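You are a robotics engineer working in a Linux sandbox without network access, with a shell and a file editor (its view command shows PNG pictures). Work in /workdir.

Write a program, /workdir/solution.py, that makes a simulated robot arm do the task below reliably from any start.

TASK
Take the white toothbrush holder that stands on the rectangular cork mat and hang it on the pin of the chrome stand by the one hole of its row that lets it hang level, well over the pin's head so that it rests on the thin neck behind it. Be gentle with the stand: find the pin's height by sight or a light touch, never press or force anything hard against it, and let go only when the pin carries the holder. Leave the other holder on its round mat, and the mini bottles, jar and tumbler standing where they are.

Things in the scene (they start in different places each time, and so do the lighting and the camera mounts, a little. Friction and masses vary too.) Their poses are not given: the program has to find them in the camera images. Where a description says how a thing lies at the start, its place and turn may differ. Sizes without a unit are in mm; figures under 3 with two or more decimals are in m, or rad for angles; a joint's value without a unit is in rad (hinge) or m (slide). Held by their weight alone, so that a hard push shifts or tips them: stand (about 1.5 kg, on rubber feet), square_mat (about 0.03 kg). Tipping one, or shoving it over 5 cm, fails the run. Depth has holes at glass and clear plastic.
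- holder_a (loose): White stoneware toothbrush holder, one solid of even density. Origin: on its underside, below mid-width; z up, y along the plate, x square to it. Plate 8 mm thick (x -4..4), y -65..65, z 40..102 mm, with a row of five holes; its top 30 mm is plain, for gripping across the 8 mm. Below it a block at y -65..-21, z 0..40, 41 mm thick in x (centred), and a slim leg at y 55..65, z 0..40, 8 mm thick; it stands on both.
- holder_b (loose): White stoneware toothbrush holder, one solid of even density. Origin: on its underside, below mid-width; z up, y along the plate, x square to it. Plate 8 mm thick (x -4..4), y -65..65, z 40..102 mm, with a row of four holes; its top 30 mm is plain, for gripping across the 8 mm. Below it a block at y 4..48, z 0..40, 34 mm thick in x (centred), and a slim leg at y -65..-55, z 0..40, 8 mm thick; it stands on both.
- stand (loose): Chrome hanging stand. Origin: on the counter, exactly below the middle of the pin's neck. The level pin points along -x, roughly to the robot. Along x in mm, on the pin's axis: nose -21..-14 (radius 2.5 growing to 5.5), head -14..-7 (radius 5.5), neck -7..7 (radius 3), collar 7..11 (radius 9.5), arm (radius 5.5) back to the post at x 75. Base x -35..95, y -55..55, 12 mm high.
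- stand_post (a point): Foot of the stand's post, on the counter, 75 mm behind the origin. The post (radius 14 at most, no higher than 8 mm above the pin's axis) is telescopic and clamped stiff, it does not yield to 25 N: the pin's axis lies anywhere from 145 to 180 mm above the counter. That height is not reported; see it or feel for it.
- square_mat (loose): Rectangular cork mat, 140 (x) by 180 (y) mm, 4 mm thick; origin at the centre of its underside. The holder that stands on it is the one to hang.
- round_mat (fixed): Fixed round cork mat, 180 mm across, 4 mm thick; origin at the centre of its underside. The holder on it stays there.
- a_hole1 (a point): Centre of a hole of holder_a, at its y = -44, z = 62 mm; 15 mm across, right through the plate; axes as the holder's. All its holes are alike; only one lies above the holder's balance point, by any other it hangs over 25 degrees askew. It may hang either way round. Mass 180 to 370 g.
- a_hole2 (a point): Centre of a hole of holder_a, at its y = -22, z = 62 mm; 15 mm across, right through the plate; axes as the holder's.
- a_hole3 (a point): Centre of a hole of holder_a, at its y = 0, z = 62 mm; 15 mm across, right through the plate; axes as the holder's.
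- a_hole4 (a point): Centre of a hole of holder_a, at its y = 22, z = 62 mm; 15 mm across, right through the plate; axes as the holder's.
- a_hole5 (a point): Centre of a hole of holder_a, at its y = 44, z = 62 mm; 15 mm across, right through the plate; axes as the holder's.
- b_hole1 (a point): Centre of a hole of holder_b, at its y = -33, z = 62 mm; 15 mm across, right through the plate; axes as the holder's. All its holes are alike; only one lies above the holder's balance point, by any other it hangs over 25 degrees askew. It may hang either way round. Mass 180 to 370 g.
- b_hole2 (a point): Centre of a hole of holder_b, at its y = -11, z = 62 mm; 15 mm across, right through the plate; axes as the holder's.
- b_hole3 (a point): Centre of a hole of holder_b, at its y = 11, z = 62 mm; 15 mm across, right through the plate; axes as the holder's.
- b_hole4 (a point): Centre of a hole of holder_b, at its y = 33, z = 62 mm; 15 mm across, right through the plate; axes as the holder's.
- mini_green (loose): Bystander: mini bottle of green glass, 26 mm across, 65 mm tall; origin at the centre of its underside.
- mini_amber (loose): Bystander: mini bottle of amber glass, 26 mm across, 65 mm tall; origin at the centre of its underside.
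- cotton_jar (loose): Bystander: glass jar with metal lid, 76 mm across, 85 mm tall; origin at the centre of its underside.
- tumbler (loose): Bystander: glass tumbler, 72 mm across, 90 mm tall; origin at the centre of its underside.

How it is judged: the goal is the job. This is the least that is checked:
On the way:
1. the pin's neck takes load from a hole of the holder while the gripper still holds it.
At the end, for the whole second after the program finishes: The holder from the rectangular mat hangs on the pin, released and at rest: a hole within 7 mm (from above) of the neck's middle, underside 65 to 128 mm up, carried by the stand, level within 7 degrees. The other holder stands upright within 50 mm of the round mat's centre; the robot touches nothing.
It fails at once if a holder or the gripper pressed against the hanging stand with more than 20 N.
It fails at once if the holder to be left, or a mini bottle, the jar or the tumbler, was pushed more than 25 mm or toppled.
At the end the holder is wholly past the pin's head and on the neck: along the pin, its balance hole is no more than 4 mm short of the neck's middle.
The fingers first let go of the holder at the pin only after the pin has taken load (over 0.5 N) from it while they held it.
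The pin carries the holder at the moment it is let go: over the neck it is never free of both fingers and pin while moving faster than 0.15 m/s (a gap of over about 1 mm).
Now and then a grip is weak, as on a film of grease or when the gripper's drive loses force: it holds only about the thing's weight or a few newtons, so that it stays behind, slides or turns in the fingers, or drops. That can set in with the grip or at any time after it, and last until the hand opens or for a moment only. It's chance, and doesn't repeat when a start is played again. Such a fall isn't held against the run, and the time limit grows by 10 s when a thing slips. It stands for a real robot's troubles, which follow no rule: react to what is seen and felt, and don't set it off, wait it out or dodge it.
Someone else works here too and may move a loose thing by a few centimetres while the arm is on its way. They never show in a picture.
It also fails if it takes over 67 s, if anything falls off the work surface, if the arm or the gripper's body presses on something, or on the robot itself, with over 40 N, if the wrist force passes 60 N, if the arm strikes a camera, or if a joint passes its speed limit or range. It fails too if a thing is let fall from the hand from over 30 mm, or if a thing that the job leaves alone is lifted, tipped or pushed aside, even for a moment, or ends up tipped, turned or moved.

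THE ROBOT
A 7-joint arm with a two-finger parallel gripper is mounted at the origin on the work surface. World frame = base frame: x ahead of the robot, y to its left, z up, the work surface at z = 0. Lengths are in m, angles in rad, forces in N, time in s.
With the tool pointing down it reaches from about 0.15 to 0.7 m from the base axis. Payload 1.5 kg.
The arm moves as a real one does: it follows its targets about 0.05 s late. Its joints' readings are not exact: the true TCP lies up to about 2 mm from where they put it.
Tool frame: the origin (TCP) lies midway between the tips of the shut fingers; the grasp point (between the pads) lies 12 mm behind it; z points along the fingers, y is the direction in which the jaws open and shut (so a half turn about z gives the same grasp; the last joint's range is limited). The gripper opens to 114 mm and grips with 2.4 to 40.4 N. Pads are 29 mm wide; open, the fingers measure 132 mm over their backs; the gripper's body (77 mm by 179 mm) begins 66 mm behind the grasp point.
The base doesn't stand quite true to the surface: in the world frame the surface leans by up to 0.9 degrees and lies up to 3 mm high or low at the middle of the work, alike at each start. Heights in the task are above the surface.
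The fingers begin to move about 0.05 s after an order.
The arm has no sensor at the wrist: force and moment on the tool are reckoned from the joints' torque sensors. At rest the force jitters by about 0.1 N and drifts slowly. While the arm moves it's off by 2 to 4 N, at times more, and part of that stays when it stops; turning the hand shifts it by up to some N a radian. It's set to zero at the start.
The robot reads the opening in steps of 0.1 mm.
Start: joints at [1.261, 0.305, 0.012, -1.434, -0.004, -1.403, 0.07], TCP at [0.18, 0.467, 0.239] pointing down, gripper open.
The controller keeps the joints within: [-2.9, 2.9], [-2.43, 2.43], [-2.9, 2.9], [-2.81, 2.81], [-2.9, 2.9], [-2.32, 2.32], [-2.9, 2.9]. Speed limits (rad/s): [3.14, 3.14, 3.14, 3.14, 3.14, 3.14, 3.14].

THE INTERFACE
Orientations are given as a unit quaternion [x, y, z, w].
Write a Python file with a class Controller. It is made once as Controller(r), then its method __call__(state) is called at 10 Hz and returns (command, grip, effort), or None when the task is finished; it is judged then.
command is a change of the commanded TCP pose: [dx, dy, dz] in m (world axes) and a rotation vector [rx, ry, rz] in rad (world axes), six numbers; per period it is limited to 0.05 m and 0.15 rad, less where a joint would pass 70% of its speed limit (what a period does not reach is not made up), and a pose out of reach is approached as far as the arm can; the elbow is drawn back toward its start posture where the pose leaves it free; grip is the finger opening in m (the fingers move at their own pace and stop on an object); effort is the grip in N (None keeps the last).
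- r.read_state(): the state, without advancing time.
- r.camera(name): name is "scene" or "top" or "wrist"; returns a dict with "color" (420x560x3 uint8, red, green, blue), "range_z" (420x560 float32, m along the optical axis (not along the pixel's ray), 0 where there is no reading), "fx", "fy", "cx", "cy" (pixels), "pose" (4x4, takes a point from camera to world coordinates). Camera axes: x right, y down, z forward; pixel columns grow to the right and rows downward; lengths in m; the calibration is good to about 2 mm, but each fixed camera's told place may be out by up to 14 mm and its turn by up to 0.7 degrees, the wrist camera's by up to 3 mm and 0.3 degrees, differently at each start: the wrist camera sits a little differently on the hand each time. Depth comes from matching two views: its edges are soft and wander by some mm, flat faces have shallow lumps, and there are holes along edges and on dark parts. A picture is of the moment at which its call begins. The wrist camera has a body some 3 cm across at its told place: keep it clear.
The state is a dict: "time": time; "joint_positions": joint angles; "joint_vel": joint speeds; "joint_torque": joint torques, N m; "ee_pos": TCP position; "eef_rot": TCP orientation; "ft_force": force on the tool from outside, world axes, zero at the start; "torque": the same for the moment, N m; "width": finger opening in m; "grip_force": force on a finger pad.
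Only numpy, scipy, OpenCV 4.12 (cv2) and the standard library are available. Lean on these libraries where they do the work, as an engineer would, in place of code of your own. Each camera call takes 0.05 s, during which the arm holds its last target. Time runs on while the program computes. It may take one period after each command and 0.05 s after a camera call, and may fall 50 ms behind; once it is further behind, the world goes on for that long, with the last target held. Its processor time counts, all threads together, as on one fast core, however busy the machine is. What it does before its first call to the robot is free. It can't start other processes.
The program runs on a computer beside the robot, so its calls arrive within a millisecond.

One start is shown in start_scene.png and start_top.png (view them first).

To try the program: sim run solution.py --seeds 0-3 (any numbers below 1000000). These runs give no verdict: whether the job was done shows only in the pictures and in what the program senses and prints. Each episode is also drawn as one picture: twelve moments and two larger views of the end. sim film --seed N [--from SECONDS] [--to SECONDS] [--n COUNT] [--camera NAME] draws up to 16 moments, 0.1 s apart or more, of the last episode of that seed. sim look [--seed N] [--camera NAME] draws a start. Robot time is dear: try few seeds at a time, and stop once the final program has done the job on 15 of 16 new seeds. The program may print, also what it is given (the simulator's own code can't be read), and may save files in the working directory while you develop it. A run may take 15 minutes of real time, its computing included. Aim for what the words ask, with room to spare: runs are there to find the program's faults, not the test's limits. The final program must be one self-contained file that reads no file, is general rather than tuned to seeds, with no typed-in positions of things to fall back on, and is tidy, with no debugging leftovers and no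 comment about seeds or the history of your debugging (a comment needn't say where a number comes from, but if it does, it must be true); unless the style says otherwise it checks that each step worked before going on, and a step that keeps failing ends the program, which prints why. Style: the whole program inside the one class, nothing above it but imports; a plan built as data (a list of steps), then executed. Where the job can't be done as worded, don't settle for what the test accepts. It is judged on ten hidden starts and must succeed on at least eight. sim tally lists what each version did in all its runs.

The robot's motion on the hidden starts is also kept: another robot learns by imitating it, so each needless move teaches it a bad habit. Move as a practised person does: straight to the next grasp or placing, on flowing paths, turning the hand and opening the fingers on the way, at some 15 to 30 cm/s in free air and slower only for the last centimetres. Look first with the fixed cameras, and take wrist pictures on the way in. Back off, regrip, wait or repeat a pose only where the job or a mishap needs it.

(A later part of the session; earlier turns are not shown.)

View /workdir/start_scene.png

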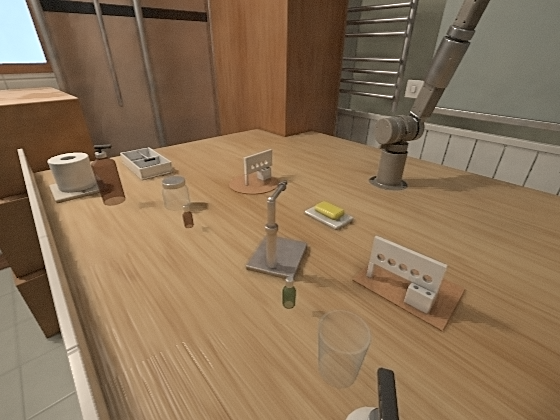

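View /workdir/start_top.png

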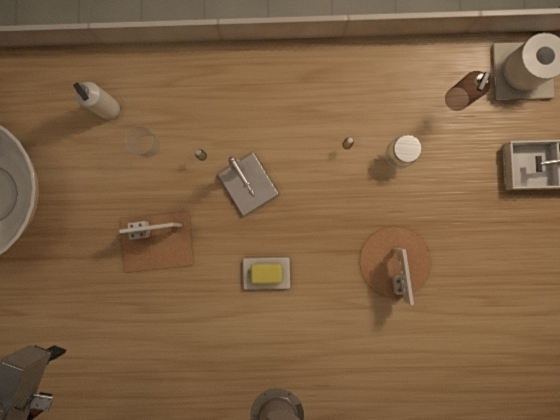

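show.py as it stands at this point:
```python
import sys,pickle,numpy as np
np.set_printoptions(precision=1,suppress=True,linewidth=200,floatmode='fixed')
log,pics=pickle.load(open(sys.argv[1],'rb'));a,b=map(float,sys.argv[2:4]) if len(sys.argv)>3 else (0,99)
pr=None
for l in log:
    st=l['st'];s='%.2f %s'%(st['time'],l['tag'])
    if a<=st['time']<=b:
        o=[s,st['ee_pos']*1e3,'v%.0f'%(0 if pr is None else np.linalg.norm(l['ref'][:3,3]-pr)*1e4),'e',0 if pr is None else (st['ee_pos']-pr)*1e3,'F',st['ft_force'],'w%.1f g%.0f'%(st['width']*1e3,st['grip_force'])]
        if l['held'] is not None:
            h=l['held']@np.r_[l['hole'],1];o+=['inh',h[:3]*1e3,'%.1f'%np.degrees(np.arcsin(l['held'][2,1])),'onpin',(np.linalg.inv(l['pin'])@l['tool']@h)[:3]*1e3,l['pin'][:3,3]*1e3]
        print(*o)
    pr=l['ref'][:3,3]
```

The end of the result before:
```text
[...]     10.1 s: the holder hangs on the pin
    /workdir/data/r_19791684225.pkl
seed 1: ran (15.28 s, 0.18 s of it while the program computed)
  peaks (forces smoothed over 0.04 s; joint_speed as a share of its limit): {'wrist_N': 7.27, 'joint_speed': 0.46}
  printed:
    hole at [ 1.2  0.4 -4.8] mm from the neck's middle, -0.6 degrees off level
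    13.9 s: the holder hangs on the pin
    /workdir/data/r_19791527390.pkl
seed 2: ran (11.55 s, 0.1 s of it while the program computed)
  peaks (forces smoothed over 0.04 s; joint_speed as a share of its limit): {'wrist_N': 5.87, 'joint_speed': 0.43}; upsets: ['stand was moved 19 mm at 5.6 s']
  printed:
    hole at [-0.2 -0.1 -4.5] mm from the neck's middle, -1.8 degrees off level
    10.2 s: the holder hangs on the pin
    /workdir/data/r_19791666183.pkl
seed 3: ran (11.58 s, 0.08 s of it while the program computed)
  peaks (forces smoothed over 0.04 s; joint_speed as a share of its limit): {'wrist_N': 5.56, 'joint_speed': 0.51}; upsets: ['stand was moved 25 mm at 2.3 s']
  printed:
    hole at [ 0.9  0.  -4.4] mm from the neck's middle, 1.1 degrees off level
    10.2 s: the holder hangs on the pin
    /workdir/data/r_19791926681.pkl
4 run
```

```bash
cd /workdir; python3 show.py data/r_19791684225.pkl; python3 show.py data/r_19791527390.pkl 3 99; ls -t pics | head -4
```

```bash
cd /workdir; cp $(ls -t pics/film*_1.png | head -1) pics/a.png
```

View /workdir/pics/a.png

```text
0.00 survey [177.4 465.5 236.5] v0 e 0 F [0.0 0.0 0.0] w114.2 g0
0.10 reach [177.6 465.5 236.5] v60 e [ 0.1 -0.1  0.0] F [ 0.4 -0.3  0.1] w111.8 g0
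0.57 reach [178.2 465.1 236.5] v120 e [-4.7  2.2 -0.2] F [-0.6  0.2 -2.0] w59.9 g0
0.68 reach [186.0 461.7 237.0] v180 e [-7.8  3.8 -0.2] F [-2.5  1.4 -2.2] w51.5 g0
0.78 reach [201.9 454.4 237.7] v240 e [-8.2  4.0 -0.1] F [-2.5  1.3 -1.1] w50.2 g0
0.88 reach [221.2 445.4 238.7] v280 e [-10.6   5.3   0.3] F [-2.0  1.9 -0.4] w50.0 g0
0.97 reach [245.2 434.2 240.9] v280 e [-11.9   5.8   2.2] F [-1.3  1.2  0.3] w50.0 g0
1.07 reach [271.4 421.8 242.1] v280 e [-11.2   5.3   3.5] F [-2.0  0.3 -0.9] w50.0 g0
1.18 reach [297.0 409.8 241.8] v280 e [-11.0   5.1   3.7] F [-0.8  0.6 -0.6] w50.0 g0
1.32 reach [321.4 396.2 240.7] v251 e [-11.8   3.3   4.0] F [-3.5  0.8  1.0] w50.0 g0
1.43 reach [344.6 386.5 238.5] v195 e [-11.3   4.2   4.1] F [-1.2  0.6  0.1] w50.0 g0
1.52 reach [368.9 372.8 235.9] v301 e [-4.5 -1.3  4.0] F [-0.5 -1.1  0.5] w50.0 g0
1.68 reach [379.5 367.6 230.1] v287 e [-10.8  16.8   7.0] F [-5.7  3.8  1.5] w50.0 g0
1.77 reach [400.0 343.7 220.1] v211 e [-7.7 11.4 10.3] F [-2.1  0.8  0.9] w50.0 g0
1.88 reach [418.3 322.6 204.3] v167 e [ 6.7 -2.8 14.2] F [ 1.9 -2.5 -0.2] w50.0 g0
2.02 reach [412.8 327.8 185.0] v205 e [ 2.0  4.4 11.3] F [-1.7  2.9 -0.8] w50.0 g0
2.12 reach [412.1 324.1 165.9] v160 e [ 1.9  1.8 12.7] F [-1.6  0.1 -1.5] w50.0 g0
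2.23 reach [411.6 321.6 146.7] v124 e [1.6 0.0 9.5] F [-2.2 -0.6 -0.4] w50.0 g0
2.38 reach [412.0 323.2 132.6] v96 e [2.1 1.9 7.7] F [-3.2  1.0  0.6] w50.0 g0
2.48 reach [411.1 323.2 120.0] v75 e [1.1 2.0 4.8] F [-1.4 -0.3 -0.8] w50.0 g0
2.58 reach [409.5 322.5 110.3] v59 e [-0.5  1.5  2.6] F [-1.3 -0.2  0.4] w50.0 g0
2.67 reach [410.6 323.5 103.4] v46 e [0.5 2.5 1.5] F [-1.8  1.4 -0.2] w50.0 g0
2.77 reach [410.9 322.6  98.2] v36 e [0.9 1.6 0.9] F [-2.3  1.3 -0.3] w50.0 g0
2.88 reach [410.9 321.8  94.3] v28 e [0.9 0.8 0.5] F [-1.3  0.4 -0.5] w50.0 g0
2.98 reach [411.0 321.4  91.2] v7 e [0.9 0.4 0.3] F [-0.9  1.6 -0.3] w50.0 g0
3.08 grip [410.9 321.2  89.6] v0 e [ 0.9  0.2 -0.7] F [ 0.6  0.9 -1.2] w50.0 g0
3.17 grip [411.0 321.1  89.3] v0 e [ 0.9  0.1 -0.9] F [ 0.1  0.3 -1.2] w47.5 g0
3.27 grip [411.0 321.1  89.2] v0 e [ 0.9  0.1 -1.0] F [-0.1  0.4 -0.4] w37.7 g0
3.38 grip [410.9 321.0  89.1] v0 e [ 0.9  0.1 -1.1] F [-0.6  0.1 -0.5] w26.6 g0
3.48 grip [410.9 321.0  89.0] v0 e [ 0.9  0.0 -1.3] F [-1.4  0.6 -0.1] w15.4 g0
3.58 carry [410.2 321.0  88.8] v60 e [ 0.1 -0.0 -1.4] F [-2.7  0.7 -0.7] w7.9 g40 inh [ 0.3  1.1 18.4] -0.1 onpin [-59.6 353.3 -86.6] [536.0 -15.2 154.5]
3.73 carry [409.7 320.4  89.1] v120 e [-0.4 -0.4 -7.1] F [-0.5  1.3 -4.7] w7.9 g40 inh [ 0.3  1.1 18.4] -0.1 onpin [-60.3 352.8 -86.3] [536.0 -15.2 154.5]
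3.83 carry [405.4 315.8  96.2] v180 e [ -4.8  -3.6 -12.0] F [-3.2 -0.1 -4.2] w7.9 g40 inh [ 0.1  1.0 18.4] 0.1 onpin [-65.7 348.9 -79.2] [536.0 -15.2 154.5]
3.98 carry [409.9 317.1 113.7] v239 e [ -0.5   2.6 -11.7] F [-1.3  1.1 -4.5] w7.9 g40 inh [ 0.1  1.0 18.4] 0.1 onpin [-60.7 349.6 -61.7] [536.0 -15.2 154.5]
4.08 carry [408.8 308.4 133.2] v278 e [ -2.3   6.6 -12.3] F [-2.0  0.8 -3.8] w7.9 g40 inh [ 0.1  1.0 18.4] 0.1 onpin [-63.4 341.4 -42.1] [536.0 -15.2 154.5]
4.17 carry [412.2 294.1 153.2] v279 e [-0.2 14.9 -8.7] F [-1.3  2.0 -3.7] w7.9 g40 inh [ 0.2  1.1 18.3] 0.1 onpin [-62.5 327.0 -22.0] [536.0 -15.2 154.5]
4.33 carry [419.9 266.5 167.5] v280 e [ 5.9 13.7 -3.1] F [ 0.4  2.1 -3.6] w7.9 g40 inh [ 0.2  1.1 18.3] 0.1 onpin [-59.9 298.5  -7.4] [536.0 -15.2 154.5]
4.42 carry [414.7 241.7 173.4] v280 e [-0.9 16.7 -0.7] F [-2.2  1.3 -2.7] w7.9 g40 inh [ 0.2  1.1 18.3] 0.1 onpin [-69.9 275.2  -1.3] [536.0 -15.2 154.5]
4.53 carry [420.7 211.0 175.7] v280 e [ 3.4 13.9  1.3] F [-0.6  0.4 -1.9] w7.9 g40 inh [ 0.1  1.1 18.3] 0.1 onpin [-69.6 243.9   1.2] [536.0 -15.2 154.5]
4.67 carry [422.2 184.7 175.0] v280 e [ 3.0 15.5  0.8] F [-0.4  6.3 -2.8] w7.9 g40 inh [ 0.1  1.1 18.3] 0.1 onpin [-73.1 217.9   0.7] [536.0 -15.2 154.5]
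4.78 carry [420.6 157.3 174.8] v280 e [-0.7 16.1  0.8] F [-1.9 -1.4 -2.5] w7.9 g40 inh [ 0.1  1.1 18.3] 0.1 onpin [-79.9 191.2   0.7] [536.0 -15.2 154.5]
4.88 carry [424.5 124.4 174.7] v280 e [ 0.6 11.0  0.9] F [-1.7  0.3 -3.2] w7.9 g40 inh [ 0.0  1.1 18.2] 0.2 onpin [-82.2 158.0   1.0] [536.0 -15.2 154.5]
5.03 carry [426.7 100.7 174.2] v272 e [-0.3 15.2  0.6] F [-3.5  3.8 -2.4] w7.9 g40 inh [ 0.0  1.1 18.2] 0.2 onpin [-84.6 134.6   0.6] [536.0 -15.2 154.5]
5.12 carry [431.6  74.1 174.1] v212 e [ 1.0 15.6  0.8] F [-1.3 -0.9 -3.4] w7.9 g40 inh [ 0.0  1.1 18.2] 0.2 onpin [-84.6 107.6   0.8] [536.0 -15.2 154.5]
5.22 carry [434.6  42.9 174.9] v165 e [0.7 5.2 1.7] F [-1.5 -0.7 -1.4] w7.9 g40 inh [ 0.0  1.1 18.2] 0.2 onpin [-87.6  76.2   1.7] [536.0 -15.2 154.5]
5.33 carry [434.8  24.9 174.1] v128 e [-2.2  3.5  1.1] F [-3.9  0.5 -4.8] w7.9 g40 inh [-0.1  1.2 18.2] 0.2 onpin [-90.8  58.4   1.1] [536.0 -15.2 154.5]
5.47 carry [436.5  16.3 173.4] v100 e [-3.4  7.4  0.5] F [-2.8  1.3 -3.4] w7.9 g40 inh [-0.1  1.2 18.2] 0.2 onpin [-90.7  49.8   0.4] [536.0 -15.2 154.5]
5.58 carry [442.3   5.2 173.2] v159 e [-0.4  5.9  0.3] F [-1.6  0.6 -3.1] w7.9 g40 inh [-0.1  1.3 18.2] 0.2 onpin [-78.8  37.8   7.1] [528.2 -16.8 147.7]
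5.72 carry [442.0  -7.7 171.2] v123 e [-3.7  8.4  1.2] F [-2.1  1.6 -2.2] w7.9 g40 inh [-0.1  1.3 18.2] 0.2 onpin [-81.8  25.2   5.2] [528.2 -16.8 147.7]
5.83 carry [447.1 -21.0 168.6] v89 e [-4.8  5.6  0.3] F [-3.0 -1.1 -3.1] w7.9 g40 inh [-0.1  1.3 18.2] 0.1 onpin [-79.2  10.8   2.7] [528.1 -16.8 147.7]
5.97 carry [453.5 -33.0 167.8] v106 e [-6.7 -3.3  0.5] F [-5.7  1.3 -1.7] w7.9 g40 inh [-0.1  1.3 18.2] 0.1 onpin [-75.1  -2.1   2.0] [528.1 -16.8 147.7]
6.08 carry [467.0 -28.9 166.3] v85 e [-3.6 -1.2 -0.4] F [-3.2  2.5 -4.3] w7.9 g40 inh [-0.2  1.3 18.2] 0.1 onpin [-61.1  -0.9   0.3] [528.3 -16.7 147.9]
6.22 carry [472.4 -24.0 165.9] v67 e [-6.4  2.0 -0.5] F [-6.7 -1.0 -3.9] w7.9 g40 inh [-0.2  1.3 18.2] 0.1 onpin [-55.1   3.0  -0.2] [528.3 -16.7 147.9]
6.33 carry [485.1 -24.4 166.0] v53 e [-0.3  0.3 -0.4] F [-1.1  0.8 -2.7] w7.9 g40 inh [-0.2  1.2 18.2] 0.2 onpin [-42.6   0.2  -0.2] [528.3 -16.6 148.1]
6.47 carry [486.1 -23.7 166.0] v41 e [-4.4  0.0 -0.3] F [-5.1  0.7 -2.1] w7.9 g40 inh [-0.2  1.2 18.2] 0.2 onpin [-41.7   0.8  -0.3] [528.3 -16.6 148.1]
6.58 carry [494.0 -23.6 165.8] v11 e [-0.6 -0.7 -0.4] F [-2.0  1.3 -2.7] w7.9 g40 inh [-0.2  1.1 18.2] 0.2 onpin [-33.6  -0.7  -0.6] [528.1 -16.6 148.2]
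6.72 thread [494.4 -23.1 166.0] v29 e [-1.2 -0.5 -0.3] F [-2.2  0.9 -3.8] w7.9 g40 inh [-0.2  1.1 18.2] 0.2 onpin [-33.3  -0.3  -0.4] [528.1 -16.6 148.2]
6.83 thread [496.2 -23.1 166.0] v29 e [-2.3 -1.0 -0.4] F [-2.4  0.4 -3.5] w7.9 g40 inh [-0.1  1.2 18.2] 0.1 onpin [-31.4  -0.6  -0.4] [528.0 -16.6 148.3]
6.97 thread [499.9 -22.4 166.5] v30 e [-1.4 -0.8  0.0] F [-3.7  0.5 -2.2] w7.9 g40 inh [-0.1  1.2 18.2] 0.1 onpin [-27.5  -0.6   0.0] [528.0 -16.6 148.3]
7.08 thread [502.5 -21.7 166.1] v30 e [-1.8 -0.7 -0.3] F [-2.9  0.8 -2.3] w7.9 g40 inh [-0.2  1.2 18.2] 0.1 onpin [-25.0  -0.4  -0.3] [528.1 -16.6 148.3]
7.22 thread [505.5 -21.1 166.5] v30 e [-1.8 -0.7  0.1] F [-2.2  0.2 -3.4] w7.9 g40 inh [-0.2  1.2 18.2] 0.1 onpin [-21.9  -0.4   0.1] [528.1 -16.6 148.3]
7.33 thread [508.8 -20.5 166.1] v30 e [-1.4 -0.6 -0.3] F [-3.3 -0.8 -3.8] w7.9 g40 inh [-0.2  1.2 18.2] 0.2 onpin [-18.5  -0.6  -0.3] [528.0 -16.5 148.3]
7.47 thread [510.9 -19.9 166.5] v30 e [-2.2 -0.7  0.0] F [-1.7 -0.2 -3.1] w7.9 g40 inh [-0.2  1.2 18.2] 0.2 onpin [-16.4  -0.3   0.0] [528.0 -16.5 148.3]
7.58 thread [515.0 -19.3 166.1] v37 e [-1.0 -0.7 -0.3] F [-2.6  0.5 -3.8] w7.9 g40 inh [ 1.3  1.1 18.3] 0.1 onpin [-12.4   1.2  -0.4] [528.2 -16.6 148.3]
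7.72 thread [516.4 -19.2 166.5] v30 e [-3.1  0.5 -0.1] F [-4.1  1.1 -4.0] w7.9 g40 inh [ 1.3  1.1 18.3] 0.1 onpin [-11.1   1.1  -0.1] [528.2 -16.6 148.3]
7.83 thread [521.7 -20.0 166.3] v30 e [-0.8 -0.8 -0.3] F [-3.4  0.3 -2.7] w7.9 g40 inh [ 1.3  1.1 18.3] 0.1 onpin [-5.9 -0.7 -0.3] [528.2 -16.6 148.3]
7.97 thread [524.3 -19.2 166.6] v20 e [-1.2 -0.6 -0.0] F [-3.1 -0.6 -2.9] w7.9 g40 inh [ 1.3  1.1 18.3] 0.1 onpin [-3.3 -0.4 -0.0] [528.2 -16.6 148.3]
8.07 thread [525.9 -18.8 166.3] v1 e [-1.5 -0.6 -0.3] F [-2.2  1.0 -3.4] w7.9 g40 inh [ 1.4  1.1 18.2] 0.1 onpin [-1.6 -0.2 -0.2] [528.2 -16.6 148.3]
8.22 seat [528.6 -18.5 166.5] v12 e [ 1.2 -0.1 -0.1] F [-4.2  0.3 -1.9] w7.9 g40 inh [ 1.4  1.1 18.2] 0.1 onpin [ 1.2 -0.4 -0.1] [528.2 -16.6 148.3]
8.32 seat [526.7 -18.9 166.4] v12 e [-0.7 -0.5  1.0] F [-4.3 -0.6 -1.2] w7.9 g40 inh [ 1.4  1.1 18.2] 0.1 onpin [-0.8 -0.4 -0.2] [528.2 -16.6 148.3]
8.43 seat [530.0 -18.8 166.2] v12 e [ 2.6 -0.4  2.1] F [-2.6  0.1 -2.2] w7.9 g40 inh [ 1.4  1.1 18.2] 0.1 onpin [ 2.6 -0.9 -0.3] [528.2 -16.6 148.3]
8.53 seat [528.9 -18.7 165.0] v7 e [ 1.5 -0.4  2.0] F [-2.4 -0.2 -3.1] w7.9 g40 inh [ 1.7  1.2 18.1] 0.3 onpin [ 1.5 -0.4 -1.4] [528.2 -16.6 148.3]
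8.68 seat [528.3 -18.8 163.2] v5 e [ 0.9 -0.2  1.0] F [-2.6  0.1 -2.7] w7.9 g40 inh [ 1.7  1.2 18.1] 0.3 onpin [ 0.9 -0.4 -3.1] [528.2 -16.6 148.3]
8.78 seat [528.3 -19.1 162.8] v5 e [ 0.8 -0.4  1.0] F [-2.2  0.5 -0.1] w7.9 g40 inh [ 1.7  1.2 18.1] 0.3 onpin [ 0.8 -0.6 -3.5] [528.2 -16.6 148.3]
8.88 release [528.2 -18.3 162.3] v0 e [0.8 0.4 1.0] F [-3.1  1.8  1.3] w7.9 g40 inh [ 1.4  1.2 18.0] 0.3 onpin [ 0.9 -0.1 -4.1] [528.2 -16.6 148.3]
9.03 release [528.8 -19.0 161.5] v0 e [ 1.4 -0.4  0.2] F [-4.2 -1.1 -1.5] w10.3 g0 inh [ 1.4  1.2 18.0] 0.3 onpin [ 1.4 -1.0 -4.9] [528.2 -16.6 148.3]
9.12 release [529.6 -19.8 161.1] v60 e [ 2.2 -1.2 -0.2] F [-3.1  0.1 -0.4] w20.1 g0 inh [ 1.4  1.2 18.0] 0.3 onpin [ 2.1 -1.9 -5.3] [528.2 -16.6 148.3]
9.22 release [526.4 -19.4 161.2] v120 e [-1.0 -0.7 -6.1] F [-3.9 -0.0  0.1] w31.0 g0 inh [ 1.4  1.2 18.0] 0.3 onpin [-1.1 -0.9 -5.2] [528.2 -16.6 148.3]
9.32 release [523.3 -19.1 168.4] v134 e [ -4.1  -0.3 -10.9] F [-3.2  0.8 -1.9] w34.5 g0 inh [ 1.4  1.2 18.0] 0.3 onpin [-4.3  0.1  2.0] [528.2 -16.6 148.3]
9.43 release [527.6 -19.3 183.1] v105 e [ 0.2 -0.4 -9.6] F [-3.4 -0.2 -1.1] w35.0 g0 inh [ 1.4  1.2 18.0] 0.3 onpin [ 0.1 -0.8 16.8] [528.2 -16.6 148.3]
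9.53 release [527.7 -19.3 196.2] v82 e [ 0.3 -0.4 -7.0] F [-2.3 -0.1 -0.6] w35.0 g0 inh [ 1.4  1.2 18.0] 0.3 onpin [ 0.2 -0.8 29.9] [528.2 -16.6 148.3]
9.62 release [527.8 -19.2 206.6] v64 e [ 0.4 -0.2 -4.7] F [-2.0  0.8 -1.0] w35.0 g0 inh [ 1.4  1.2 18.0] 0.3 onpin [ 0.4 -0.7 40.3] [528.2 -16.6 148.3]
9.72 release [527.8 -19.2 214.7] v50 e [ 0.4 -0.1 -3.0] F [-1.4 -0.7 -0.8] w35.0 g0 inh [ 1.4  1.2 18.0] 0.3 onpin [ 0.4 -0.5 48.4] [528.2 -16.6 148.3]
9.82 release [527.8 -19.2 220.9] v39 e [ 0.4 -0.0 -1.9] F [-2.0  0.1 -0.1] w35.0 g0 inh [ 1.4  1.2 18.0] 0.3 onpin [ 0.4 -0.5 54.5] [528.2 -16.6 148.3]
9.93 release [527.7 -19.1 225.5] v30 e [ 0.3 -0.0 -1.1] F [-2.5 -0.6  1.1] w35.0 g0 inh [ 1.4  1.2 18.0] 0.3 onpin [ 0.4 -0.4 59.1] [528.2 -16.6 148.3]
10.03 release [527.7 -19.2 228.9] v16 e [ 0.3  0.0 -0.7] F [-4.1  0.6 -2.0] w35.0 g0 inh [ 1.4  1.2 18.0] 0.3 onpin [ 0.3 -0.4 62.6] [528.2 -16.6 148.3]
10.12 release [527.7 -19.2 231.3] v0 e [ 0.3 -0.0  0.0] F [-1.3  2.0 -0.1] w35.0 g0 inh [ 0.3  1.4 87.5] -0.7 onpin [ 0.5 -1.1 -4.5] [528.2 -16.6 148.3]
3.03 reach [299.3 -15.9 223.7] v205 e [-4.7  9.9 -0.4] F [-2.4  3.7 -1.2] w50.0 g0
3.13 reach [304.5 -35.4 222.9] v205 e [-4.7 10.1 -0.3] F [-3.5  4.0  0.6] w50.0 g0
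3.23 reach [309.8 -55.0 222.1] v205 e [-4.6 10.4 -0.1] F [-3.2  2.8 -1.1] w50.0 g0
3.33 reach [315.1 -74.6 221.3] v205 e [-4.3 10.6  0.1] F [-5.3  4.1 -1.0] w50.0 g0
3.43 reach [320.4 -94.0 220.4] v205 e [-4.1 11.0  0.3] F [-2.4  3.5  0.4] w50.0 g0
3.53 reach [ 326.4 -112.3  219.3] v205 e [-3.2 12.5  0.4] F [-3.2  4.4 -1.7] w50.0 g0
3.63 reach [ 332.0 -131.8  218.2] v205 e [-2.8 12.8  0.6] F [-3.9  3.5 -0.3] w50.0 g0
3.73 reach [ 337.3 -151.7  217.0] v205 e [-2.6 12.8  0.8] F [-2.6  4.3 -0.5] w50.0 g0
3.83 reach [ 342.2 -172.2  215.7] v205 e [-2.8 12.1  1.0] F [-4.1  4.1  0.0] w50.0 g0
3.93 reach [ 347.1 -192.9  214.4] v205 e [-3.0 11.1  1.3] F [-2.4  4.8  0.1] w50.0 g0
4.03 reach [ 352.6 -212.6  212.8] v205 e [-2.6 11.2  1.5] F [-3.5  6.5 -0.5] w50.0 g0
4.13 reach [ 357.8 -232.4  210.9] v205 e [-2.5 11.1  1.7] F [-3.2  3.7  0.2] w50.0 g0
4.28 reach [ 362.6 -249.6  208.8] v205 e [-2.8 13.7  1.8] F [-2.6  8.8 -0.5] w50.0 g0
4.38 reach [ 367.8 -271.0  206.7] v180 e [-2.6 11.9  2.4] F [-4.2  5.6 -0.6] w50.0 g0
4.48 reach [ 371.9 -291.1  203.7] v140 e [-3.0  9.0  2.1] F [-2.2  4.2 -0.3] w50.0 g0
4.63 reach [ 377.1 -304.0  201.0] v109 e [-1.2  9.5  2.0] F [-2.5  5.1  0.3] w50.0 g0
4.73 reach [ 381.3 -316.1  198.4] v85 e [0.3 7.7 1.8] F [-2.6  5.0  0.2] w50.0 g0
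4.83 reach [ 381.9 -326.8  195.9] v136 e [-1.2  5.0  1.5] F [-3.4  4.0  1.1] w50.0 g0
4.98 reach [ 388.5 -335.9  194.0] v164 e [-1.8  7.2  1.6] F [-5.3  2.5  1.1] w50.0 g0
5.08 reach [ 396.3 -346.5  185.8] v192 e [1.8 2.6 8.1] F [-3.9  4.9  0.4] w50.0 g0
5.18 reach [ 398.8 -353.9  169.2] v181 e [ 2.9 -5.6 10.6] F [-2.8  1.3  1.2] w50.0 g0
5.33 reach [ 400.9 -349.5  150.7] v142 e [ 4.2 -1.7 10.2] F [-3.6  3.9  1.4] w50.0 g0
5.43 reach [ 400.5 -347.4  133.7] v112 e [3.2 0.1 7.4] F [-4.4  2.4 -0.1] w50.0 g0
5.53 reach [ 400.6 -347.2  120.8] v87 e [3.0 0.0 5.6] F [-2.1  5.0 -0.1] w50.0 g0
5.68 reach [ 400.4 -348.7  111.0] v68 e [ 2.7 -1.5  4.5] F [-3.5  4.4  1.7] w50.0 g0
5.78 reach [ 399.5 -348.2  102.5] v53 e [ 1.6 -1.1  2.9] F [-3.3  2.6  0.1] w50.0 g0
5.88 reach [ 398.4 -347.6   96.2] v42 e [ 0.4 -0.6  1.8] F [-4.1  5.0  0.1] w50.0 g0
5.98 reach [ 398.2 -347.6   91.4] v33 e [ 0.1 -0.6  1.3] F [-5.7  3.3  0.1] w50.0 g0
6.08 reach [ 398.1 -347.7   87.8] v26 e [ 0.1 -0.7  0.9] F [-2.5  4.0  1.4] w50.0 g0
6.18 grip [ 398.2 -347.6   85.0] v0 e [ 0.1 -0.7  0.7] F [-4.4  3.6 -0.2] w50.0 g0
6.28 grip [ 398.0 -347.5   83.3] v0 e [-0.0 -0.6 -1.0] F [-5.1  4.7 -0.3] w47.5 g0
6.38 grip [ 398.0 -347.5   82.2] v0 e [-0.1 -0.6 -2.1] F [-4.6  3.6  0.5] w37.7 g0
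6.48 grip [ 397.8 -347.4   81.2] v0 e [-0.3 -0.4 -3.1] F [-2.4  3.8 -0.5] w26.6 g0
6.58 grip [ 397.8 -347.4   81.5] v0 e [-0.3 -0.4 -2.8] F [-2.1  4.3 -0.1] w15.4 g0
6.68 carry [ 397.6 -347.5   82.0] v60 e [-0.4 -0.5 -2.3] F [-3.3  4.6 -1.0] w7.9 g40 inh [-0.4 -1.8 17.6] -0.2 onpin [ -95.0 -465.1 -102.3] [601.3  82.1 169.8]
6.83 carry [ 397.5 -346.5   84.1] v120 e [-0.6  0.3 -6.2] F [-2.9  4.7 -3.9] w7.9 g40 inh [-0.4 -1.8 17.6] -0.2 onpin [ -95.3 -464.2 -100.2] [601.3  82.1 169.8]
6.98 carry [ 394.5 -343.5   92.9] v179 e [-4.1  1.6 -9.3] F [-2.9  4.2 -4.5] w7.9 g40 inh [-0.4 -1.8 17.6] -0.2 onpin [ -99.1 -461.8  -91.4] [601.3  82.1 169.8]
7.08 carry [ 396.9 -344.3  109.1] v239 e [-3.2 -5.4 -9.8] F [-3.0  3.8 -4.6] w7.9 g40 inh [-0.4 -1.8 17.6] -0.2 onpin [ -96.4 -462.1  -75.2] [601.3  82.1 169.8]
7.18 carry [ 398.3 -336.9  128.5] v279 e [ -5.4 -12.3  -9.3] F [-5.0  2.8 -4.0] w7.9 g40 inh [-0.4 -1.6 17.6] -0.2 onpin [ -96.9 -454.6  -55.9] [601.3  82.1 169.8]
7.33 carry [ 407.3 -319.4  146.4] v280 e [ -2.0 -16.9  -7.4] F [-1.7 -0.0 -5.1] w7.9 g40 inh [-0.4 -1.6 17.6] -0.2 onpin [ -92.1 -435.4  -38.0] [601.3  82.1 169.8]
7.43 carry [ 410.6 -295.4  162.3] v280 e [ -5.0 -17.8  -2.7] F [-5.6  3.5 -4.4] w7.9 g40 inh [-0.4 -1.6 17.6] -0.2 onpin [ -94.7 -411.2  -22.3] [601.3  82.1 169.8]
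7.53 carry [ 422.4 -265.6  171.5] v280 e [  0.3 -14.0  -1.3] F [-2.8  4.3 -4.2] w7.9 g40 inh [-0.3 -1.4 17.6] -0.1 onpin [ -90.2 -379.4  -13.3] [601.3  82.1 169.8]
7.68 carry [ 426.1 -245.6  177.2] v280 e [ -2.8 -20.6  -1.0] F [-2.4  0.6 -4.2] w7.9 g40 inh [-0.3 -1.4 17.6] -0.1 onpin [ -91.4 -359.2   -7.7] [601.3  82.1 169.8]
7.78 carry [ 430.3 -218.2  182.2] v280 e [ -5.5 -20.2   0.4] F [-5.1  1.5 -2.5] w7.9 g40 inh [-0.3 -1.4 17.6] -0.1 onpin [ -93.9 -331.6   -2.9] [601.3  82.1 169.8]
7.88 carry [ 443.4 -182.2  184.1] v280 e [  0.8 -11.2  -0.0] F [-1.9  6.2 -3.5] w7.9 g40 inh [-0.4 -1.5 17.6] -0.2 onpin [ -89.4 -293.3   -1.3] [601.3  82.1 169.8]
8.03 carry [ 447.6 -164.7  186.1] v280 e [ -1.9 -20.8   0.7] F [-4.3  1.7 -2.6] w7.9 g40 inh [-0.4 -1.5 17.6] -0.2 onpin [ -89.4 -275.7    0.6] [601.3  82.1 169.8]
8.13 carry [ 451.8 -136.6  187.0] v280 e [ -4.6 -19.8   1.2] F [-3.5  4.6 -2.8] w7.9 g40 inh [-0.4 -1.5 17.6] -0.2 onpin [ -92.1 -247.3    1.3] [601.3  82.1 169.8]
8.23 carry [ 464.2 -100.3  186.3] v280 e [  0.8 -10.6   0.3] F [-2.8  8.8 -3.7] w7.9 g40 inh [-0.4 -1.4 17.5] -0.2 onpin [ -88.6 -208.9    0.4] [601.3  82.1 169.8]
8.38 carry [466.6 -82.2 186.9] v280 e [ -4.0 -19.6   0.8] F [-3.0  3.6 -3.5] w7.9 g40 inh [-0.4 -1.4 17.5] -0.2 onpin [ -90.6 -191.2    0.9] [601.3  82.1 169.8]
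8.48 carry [471.7 -55.7 187.4] v280 e [ -6.5 -20.1   1.0] F [-2.4  3.4 -2.6] w7.9 g40 inh [-0.4 -1.4 17.5] -0.2 onpin [ -92.0 -164.1    1.2] [601.3  82.1 169.8]
8.58 carry [483.4 -18.6 187.6] v253 e [-2.5 -9.9  1.1] F [-2.5  9.0 -3.7] w7.9 g40 inh [-0.3 -1.4 17.6] -0.1 onpin [ -89.3 -125.2    1.1] [601.3  82.1 169.8]
8.73 carry [487.1  -1.5 188.2] v197 e [ -6.2 -17.0   1.5] F [-4.6  2.7 -2.6] w7.9 g40 inh [-0.3 -1.4 17.6] -0.1 onpin [ -89.9 -108.0    1.6] [601.3  82.1 169.8]
8.83 carry [496.5  18.3 188.1] v154 e [ -2.8 -15.9   1.3] F [-2.9  4.4 -3.2] w7.9 g40 inh [-0.3 -1.4 17.6] -0.2 onpin [-85.2 -86.4   1.4] [601.3  82.1 169.8]
8.98 carry [499.5  40.7 187.6] v120 e [-4.9 -8.1  0.7] F [-5.3  3.1 -3.3] w7.9 g40 inh [-0.3 -1.4 17.6] -0.2 onpin [-87.8 -64.1   0.7] [601.3  82.1 169.8]
9.08 carry [509.0  47.7 187.1] v159 e [  0.4 -12.3   0.1] F [-0.3  1.7 -2.8] w7.9 g40 inh [-0.3 -1.6 17.6] -0.1 onpin [-94.5 -42.1  -4.4] [612.8  64.2 174.4]
9.23 carry [511.0  70.8 186.7] v129 e [-9.5  0.5 -2.3] F [-6.6  5.4 -4.8] w7.9 g40 inh [-0.3 -1.6 17.6] -0.1 onpin [-98.9 -19.1  -5.0] [612.8  64.2 174.4]
9.33 carry [528.2  78.8 188.4] v107 e [-1.9 -0.0 -1.7] F [-0.6  5.2 -3.1] w7.9 g40 inh [-0.3 -1.5 17.6] -0.2 onpin [-83.8  -6.9  -3.4] [612.5  64.3 174.4]
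9.48 carry [531.7  85.4 189.2] v93 e [-7.4  1.0 -1.7] F [-5.6  2.6 -3.2] w7.9 g40 inh [-0.3 -1.5 17.6] -0.2 onpin [-82.3   0.3  -2.7] [612.5  64.3 174.4]
9.58 carry [545.5  88.7 189.7] v107 e [-2.8  6.4 -1.6] F [-2.6  7.6 -3.0] w7.9 g40 inh [-0.3 -1.5 17.5] -0.2 onpin [-69.7   7.1  -2.3] [612.6  64.2 174.5]
9.73 carry [550.2  84.0 190.3] v82 e [-8.3  5.0 -1.3] F [-7.4  5.3 -2.2] w7.9 g40 inh [-0.3 -1.5 17.5] -0.2 onpin [-64.3   3.6  -1.7] [612.6  64.2 174.5]
9.83 carry [564.9  80.4 190.6] v64 e [-1.3  3.8 -1.2] F [-0.7  4.5 -3.4] w7.9 g40 inh [-0.2 -1.5 17.5] -0.2 onpin [-48.9   4.0  -1.5] [612.7  64.1 174.5]
9.98 carry [568.0  73.5 190.9] v49 e [-4.3 -1.2 -0.9] F [-5.1  3.6 -3.5] w7.9 g40 inh [-0.2 -1.5 17.5] -0.2 onpin [-44.3  -2.0  -1.1] [612.7  64.1 174.5]
10.08 carry [577.1  73.5 190.8] v32 e [-0.0  0.2 -1.1] F [-0.9  4.6 -3.5] w7.9 g40 inh [-0.3 -1.5 17.5] -0.3 onpin [-35.4   0.4  -1.2] [612.7  64.1 174.6]
10.23 thread [577.4  73.0 191.2] v31 e [-2.8  0.5 -0.7] F [-4.8  3.9 -4.2] w7.9 g40 inh [-0.3 -1.5 17.5] -0.3 onpin [-35.1  -0.2  -0.8] [612.7  64.1 174.6]
10.33 thread [583.0  74.5 191.2] v1 e [-0.1  2.9 -0.8] F [-3.1  4.8 -3.9] w7.9 g40 inh [-0.2 -1.5 17.4] -0.3 onpin [-30.0   2.8  -0.8] [612.8  64.1 174.6]
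10.48 thread [583.2  74.1 191.4] v0 e [-0.1  2.6 -0.6] F [-1.8  6.0 -1.7] w7.9 g40 inh [-0.2 -1.5 17.4] -0.3 onpin [-29.8   2.5  -0.6] [612.8  64.1 174.6]
10.58 thread [583.4  72.7 191.4] v28 e [ 0.2  1.2 -0.5] F [-2.3  5.6 -4.0] w7.9 g40 inh [-0.2 -1.4 17.3] -0.4 onpin [-29.0   1.1  -0.5] [612.5  64.2 174.6]
10.73 thread [585.2  72.1 191.6] v30 e [-0.7  1.3 -0.3] F [-2.0  4.7 -3.1] w7.9 g40 inh [-0.2 -1.4 17.3] -0.4 onpin [-27.1   1.1  -0.3] [612.5  64.2 174.6]
10.83 thread [587.2  70.6 191.3] v33 e [-1.7  0.5 -0.6] F [-2.2  5.9 -3.3] w7.9 g40 inh [-0.2 -1.4 17.4] -0.4 onpin [-25.1   0.0  -0.6] [612.8  64.1 174.6]
10.98 thread [591.5  69.5 191.8] v30 e [-0.6  0.2 -0.1] F [-3.1  5.1 -3.1] w7.9 g40 inh [-0.2 -1.4 17.4] -0.4 onpin [-20.6   0.1  -0.1] [612.8  64.1 174.6]
11.08 thread [593.5  68.9 191.5] v31 e [-1.4  0.4 -0.5] F [-3.3  5.2 -3.6] w7.9 g40 inh [-0.2 -1.4 17.5] -0.3 onpin [-18.6   0.1  -0.6] [612.9  64.0 174.6]
11.23 thread [597.0  68.1 191.9] v30 e [-1.0  0.5 -0.2] F [-3.7  3.5 -3.2] w7.9 g40 inh [-0.2 -1.4 17.5] -0.3 onpin [-15.1   0.2  -0.2] [612.9  64.0 174.6]
11.33 thread [599.9  67.2 191.5] v28 e [-0.9  0.3 -0.5] F [-2.5  4.9 -2.4] w7.9 g40 inh [-0.2 -1.4 17.5] -0.3 onpin [-11.8   0.0  -0.6] [612.7  64.1 174.6]
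11.48 thread [601.9  66.2 192.0] v30 e [-1.7 -0.1 -0.1] F [-2.8  4.0 -2.7] w7.9 g40 inh [-0.2 -1.4 17.5] -0.3 onpin [-9.7 -0.5 -0.1] [612.7  64.1 174.6]
11.58 thread [606.3  66.3 191.6] v29 e [-0.2  0.8 -0.6] F [-2.1  5.6 -3.6] w7.9 g40 inh [-0.2 -1.5 17.3] -0.4 onpin [-5.2  0.7 -0.4] [612.7  64.1 174.6]
11.73 thread [606.8  64.7 191.9] v20 e [-2.5 -0.1 -0.1] F [-3.7  4.8 -4.3] w7.9 g40 inh [-0.2 -1.5 17.3] -0.4 onpin [-4.5 -0.8 -0.1] [612.7  64.1 174.6]
11.83 seat [612.8  65.2 191.3] v12 e [ 1.5  0.9 -0.7] F [-1.3  3.2 -2.3] w7.9 g40 inh [-0.2 -1.6 17.3] -0.5 onpin [ 1.4  1.3 -0.6] [612.7  64.1 174.6]
11.98 seat [611.2  64.1 191.6] v11 e [ 0.0 -0.3  0.8] F [-2.8  4.1 -3.0] w7.9 g40 inh [-0.2 -1.6 17.4] -0.4 onpin [-0.0 -0.2 -0.5] [612.7  64.1 174.6]
12.13 seat [614.1  65.0 191.5] v12 e [2.9 0.7 1.9] F [-2.5  5.1 -2.9] w7.9 g40 inh [-0.2 -1.6 17.4] -0.4 onpin [ 2.7  1.4 -0.5] [612.7  64.1 174.6]
12.23 seat [613.3  64.2 190.2] v5 e [ 2.1 -0.2  1.8] F [-3.8  5.9 -2.5] w7.9 g40 inh [-0.2 -1.6 17.4] -0.4 onpin [ 2.2  0.4 -1.8] [612.7  64.1 174.6]
12.33 seat [612.9  64.2 188.7] v5 e [ 1.7 -0.1  0.8] F [-2.4  4.0 -2.3] w7.9 g40 inh [-0.2 -1.5 17.4] -0.4 onpin [ 1.6  0.3 -3.3] [612.7  64.1 174.6]
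12.48 seat [612.5  64.4 187.8] v5 e [1.2 0.1 0.4] F [-3.1  4.8 -1.5] w7.9 g40 inh [-0.2 -1.5 17.4] -0.4 onpin [ 1.2  0.4 -4.2] [612.7  64.1 174.6]
12.58 seat [612.5  64.4 187.6] v5 e [1.2 0.1 0.7] F [-3.2  5.3  1.0] w7.9 g40 inh [-0.2 -1.5 17.4] -0.4 onpin [ 1.2  0.4 -4.4] [612.7  64.1 174.6]
12.68 release [612.5  64.4 187.5] v0 e [1.2 0.1 1.1] F [-3.5  5.6  3.3] w7.9 g40 inh [-0.2 -1.5 17.3] -0.4 onpin [ 1.1  0.4 -4.4] [612.7  64.1 174.6]
12.83 release [612.5  64.5 186.9] v0 e [1.1 0.2 0.5] F [-1.5  4.6  1.4] w10.3 g0 inh [-0.2 -1.5 17.3] -0.4 onpin [ 1.1  0.5 -5.0] [612.7  64.1 174.6]
12.93 release [612.2  64.5 186.5] v60 e [0.9 0.2 0.1] F [-2.0  5.4  0.9] w20.1 g0 inh [-0.2 -1.5 17.3] -0.4 onpin [ 0.9  0.5 -5.4] [612.7  64.1 174.6]
13.03 release [611.9  64.6 186.9] v120 e [ 0.6  0.2 -5.5] F [-2.0  4.5  0.7] w31.0 g0 inh [-0.2 -1.5 17.3] -0.4 onpin [ 0.5  0.4 -5.0] [612.7  64.1 174.6]
13.13 release [609.7  64.2 193.7] v134 e [ -1.6  -0.0 -10.7] F [-2.5  4.3  0.6] w34.5 g0 inh [-0.2 -1.5 17.3] -0.4 onpin [-1.7 -0.6  1.8] [612.7  64.1 174.6]
13.23 release [610.5  64.0 206.4] v105 e [ -0.7  -0.1 -11.4] F [-2.7  5.3 -0.6] w35.0 g0 inh [-0.2 -1.5 17.3] -0.4 onpin [-0.9 -0.5 14.5] [612.7  64.1 174.6]
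13.33 release [612.6  64.2 219.3] v82 e [ 1.4  0.1 -9.1] F [-1.3  4.2 -0.6] w35.0 g0 inh [-0.2 -1.5 17.3] -0.4 onpin [ 1.2  0.4 27.3] [612.7  64.1 174.6]
13.43 release [611.8  64.1 230.0] v64 e [ 0.7  0.0 -6.5] F [-2.2  5.8  0.3] w35.0 g0 inh [-0.2 -1.5 17.3] -0.4 onpin [ 0.6  0.1 38.1] [612.7  64.1 174.6]
13.53 release [612.1  64.1 238.9] v50 e [ 1.0  0.1 -4.0] F [-2.2  3.9 -1.2] w35.0 g0 inh [-0.2 -1.5 17.3] -0.4 onpin [ 0.9  0.3 47.0] [612.7  64.1 174.6]
13.63 release [612.0  64.1 245.6] v39 e [ 0.8  0.1 -2.2] F [-2.3  4.3 -0.4] w35.0 g0 inh [-0.2 -1.5 17.3] -0.4 onpin [ 0.8  0.3 53.7] [612.7  64.1 174.6]
13.73 release [611.8  64.1 250.5] v30 e [ 0.7  0.1 -1.2] F [-2.9  5.7 -1.1] w35.0 g0 inh [-0.2 -1.5 17.3] -0.4 onpin [ 0.6  0.3 58.6] [612.7  64.1 174.6]
13.83 release [611.6  64.0 254.1] v16 e [ 0.5  0.1 -0.6] F [-2.5  5.4 -1.0] w35.0 g0 inh [-0.2 -1.5 17.3] -0.4 onpin [ 0.5  0.2 62.2] [612.7  64.1 174.6]
13.93 release [611.6  64.0 256.5] v0 e [0.5 0.1 0.1] F [-3.3  5.1 -2.0] w35.0 g0 inh [-0.9 -2.4 86.7] 0.2 onpin [ 1.2  0.4 -4.8] [612.7  64.1 174.6]
film_16_3.png
film_16_2.png
film_16_1.png
film_16_0.png
```

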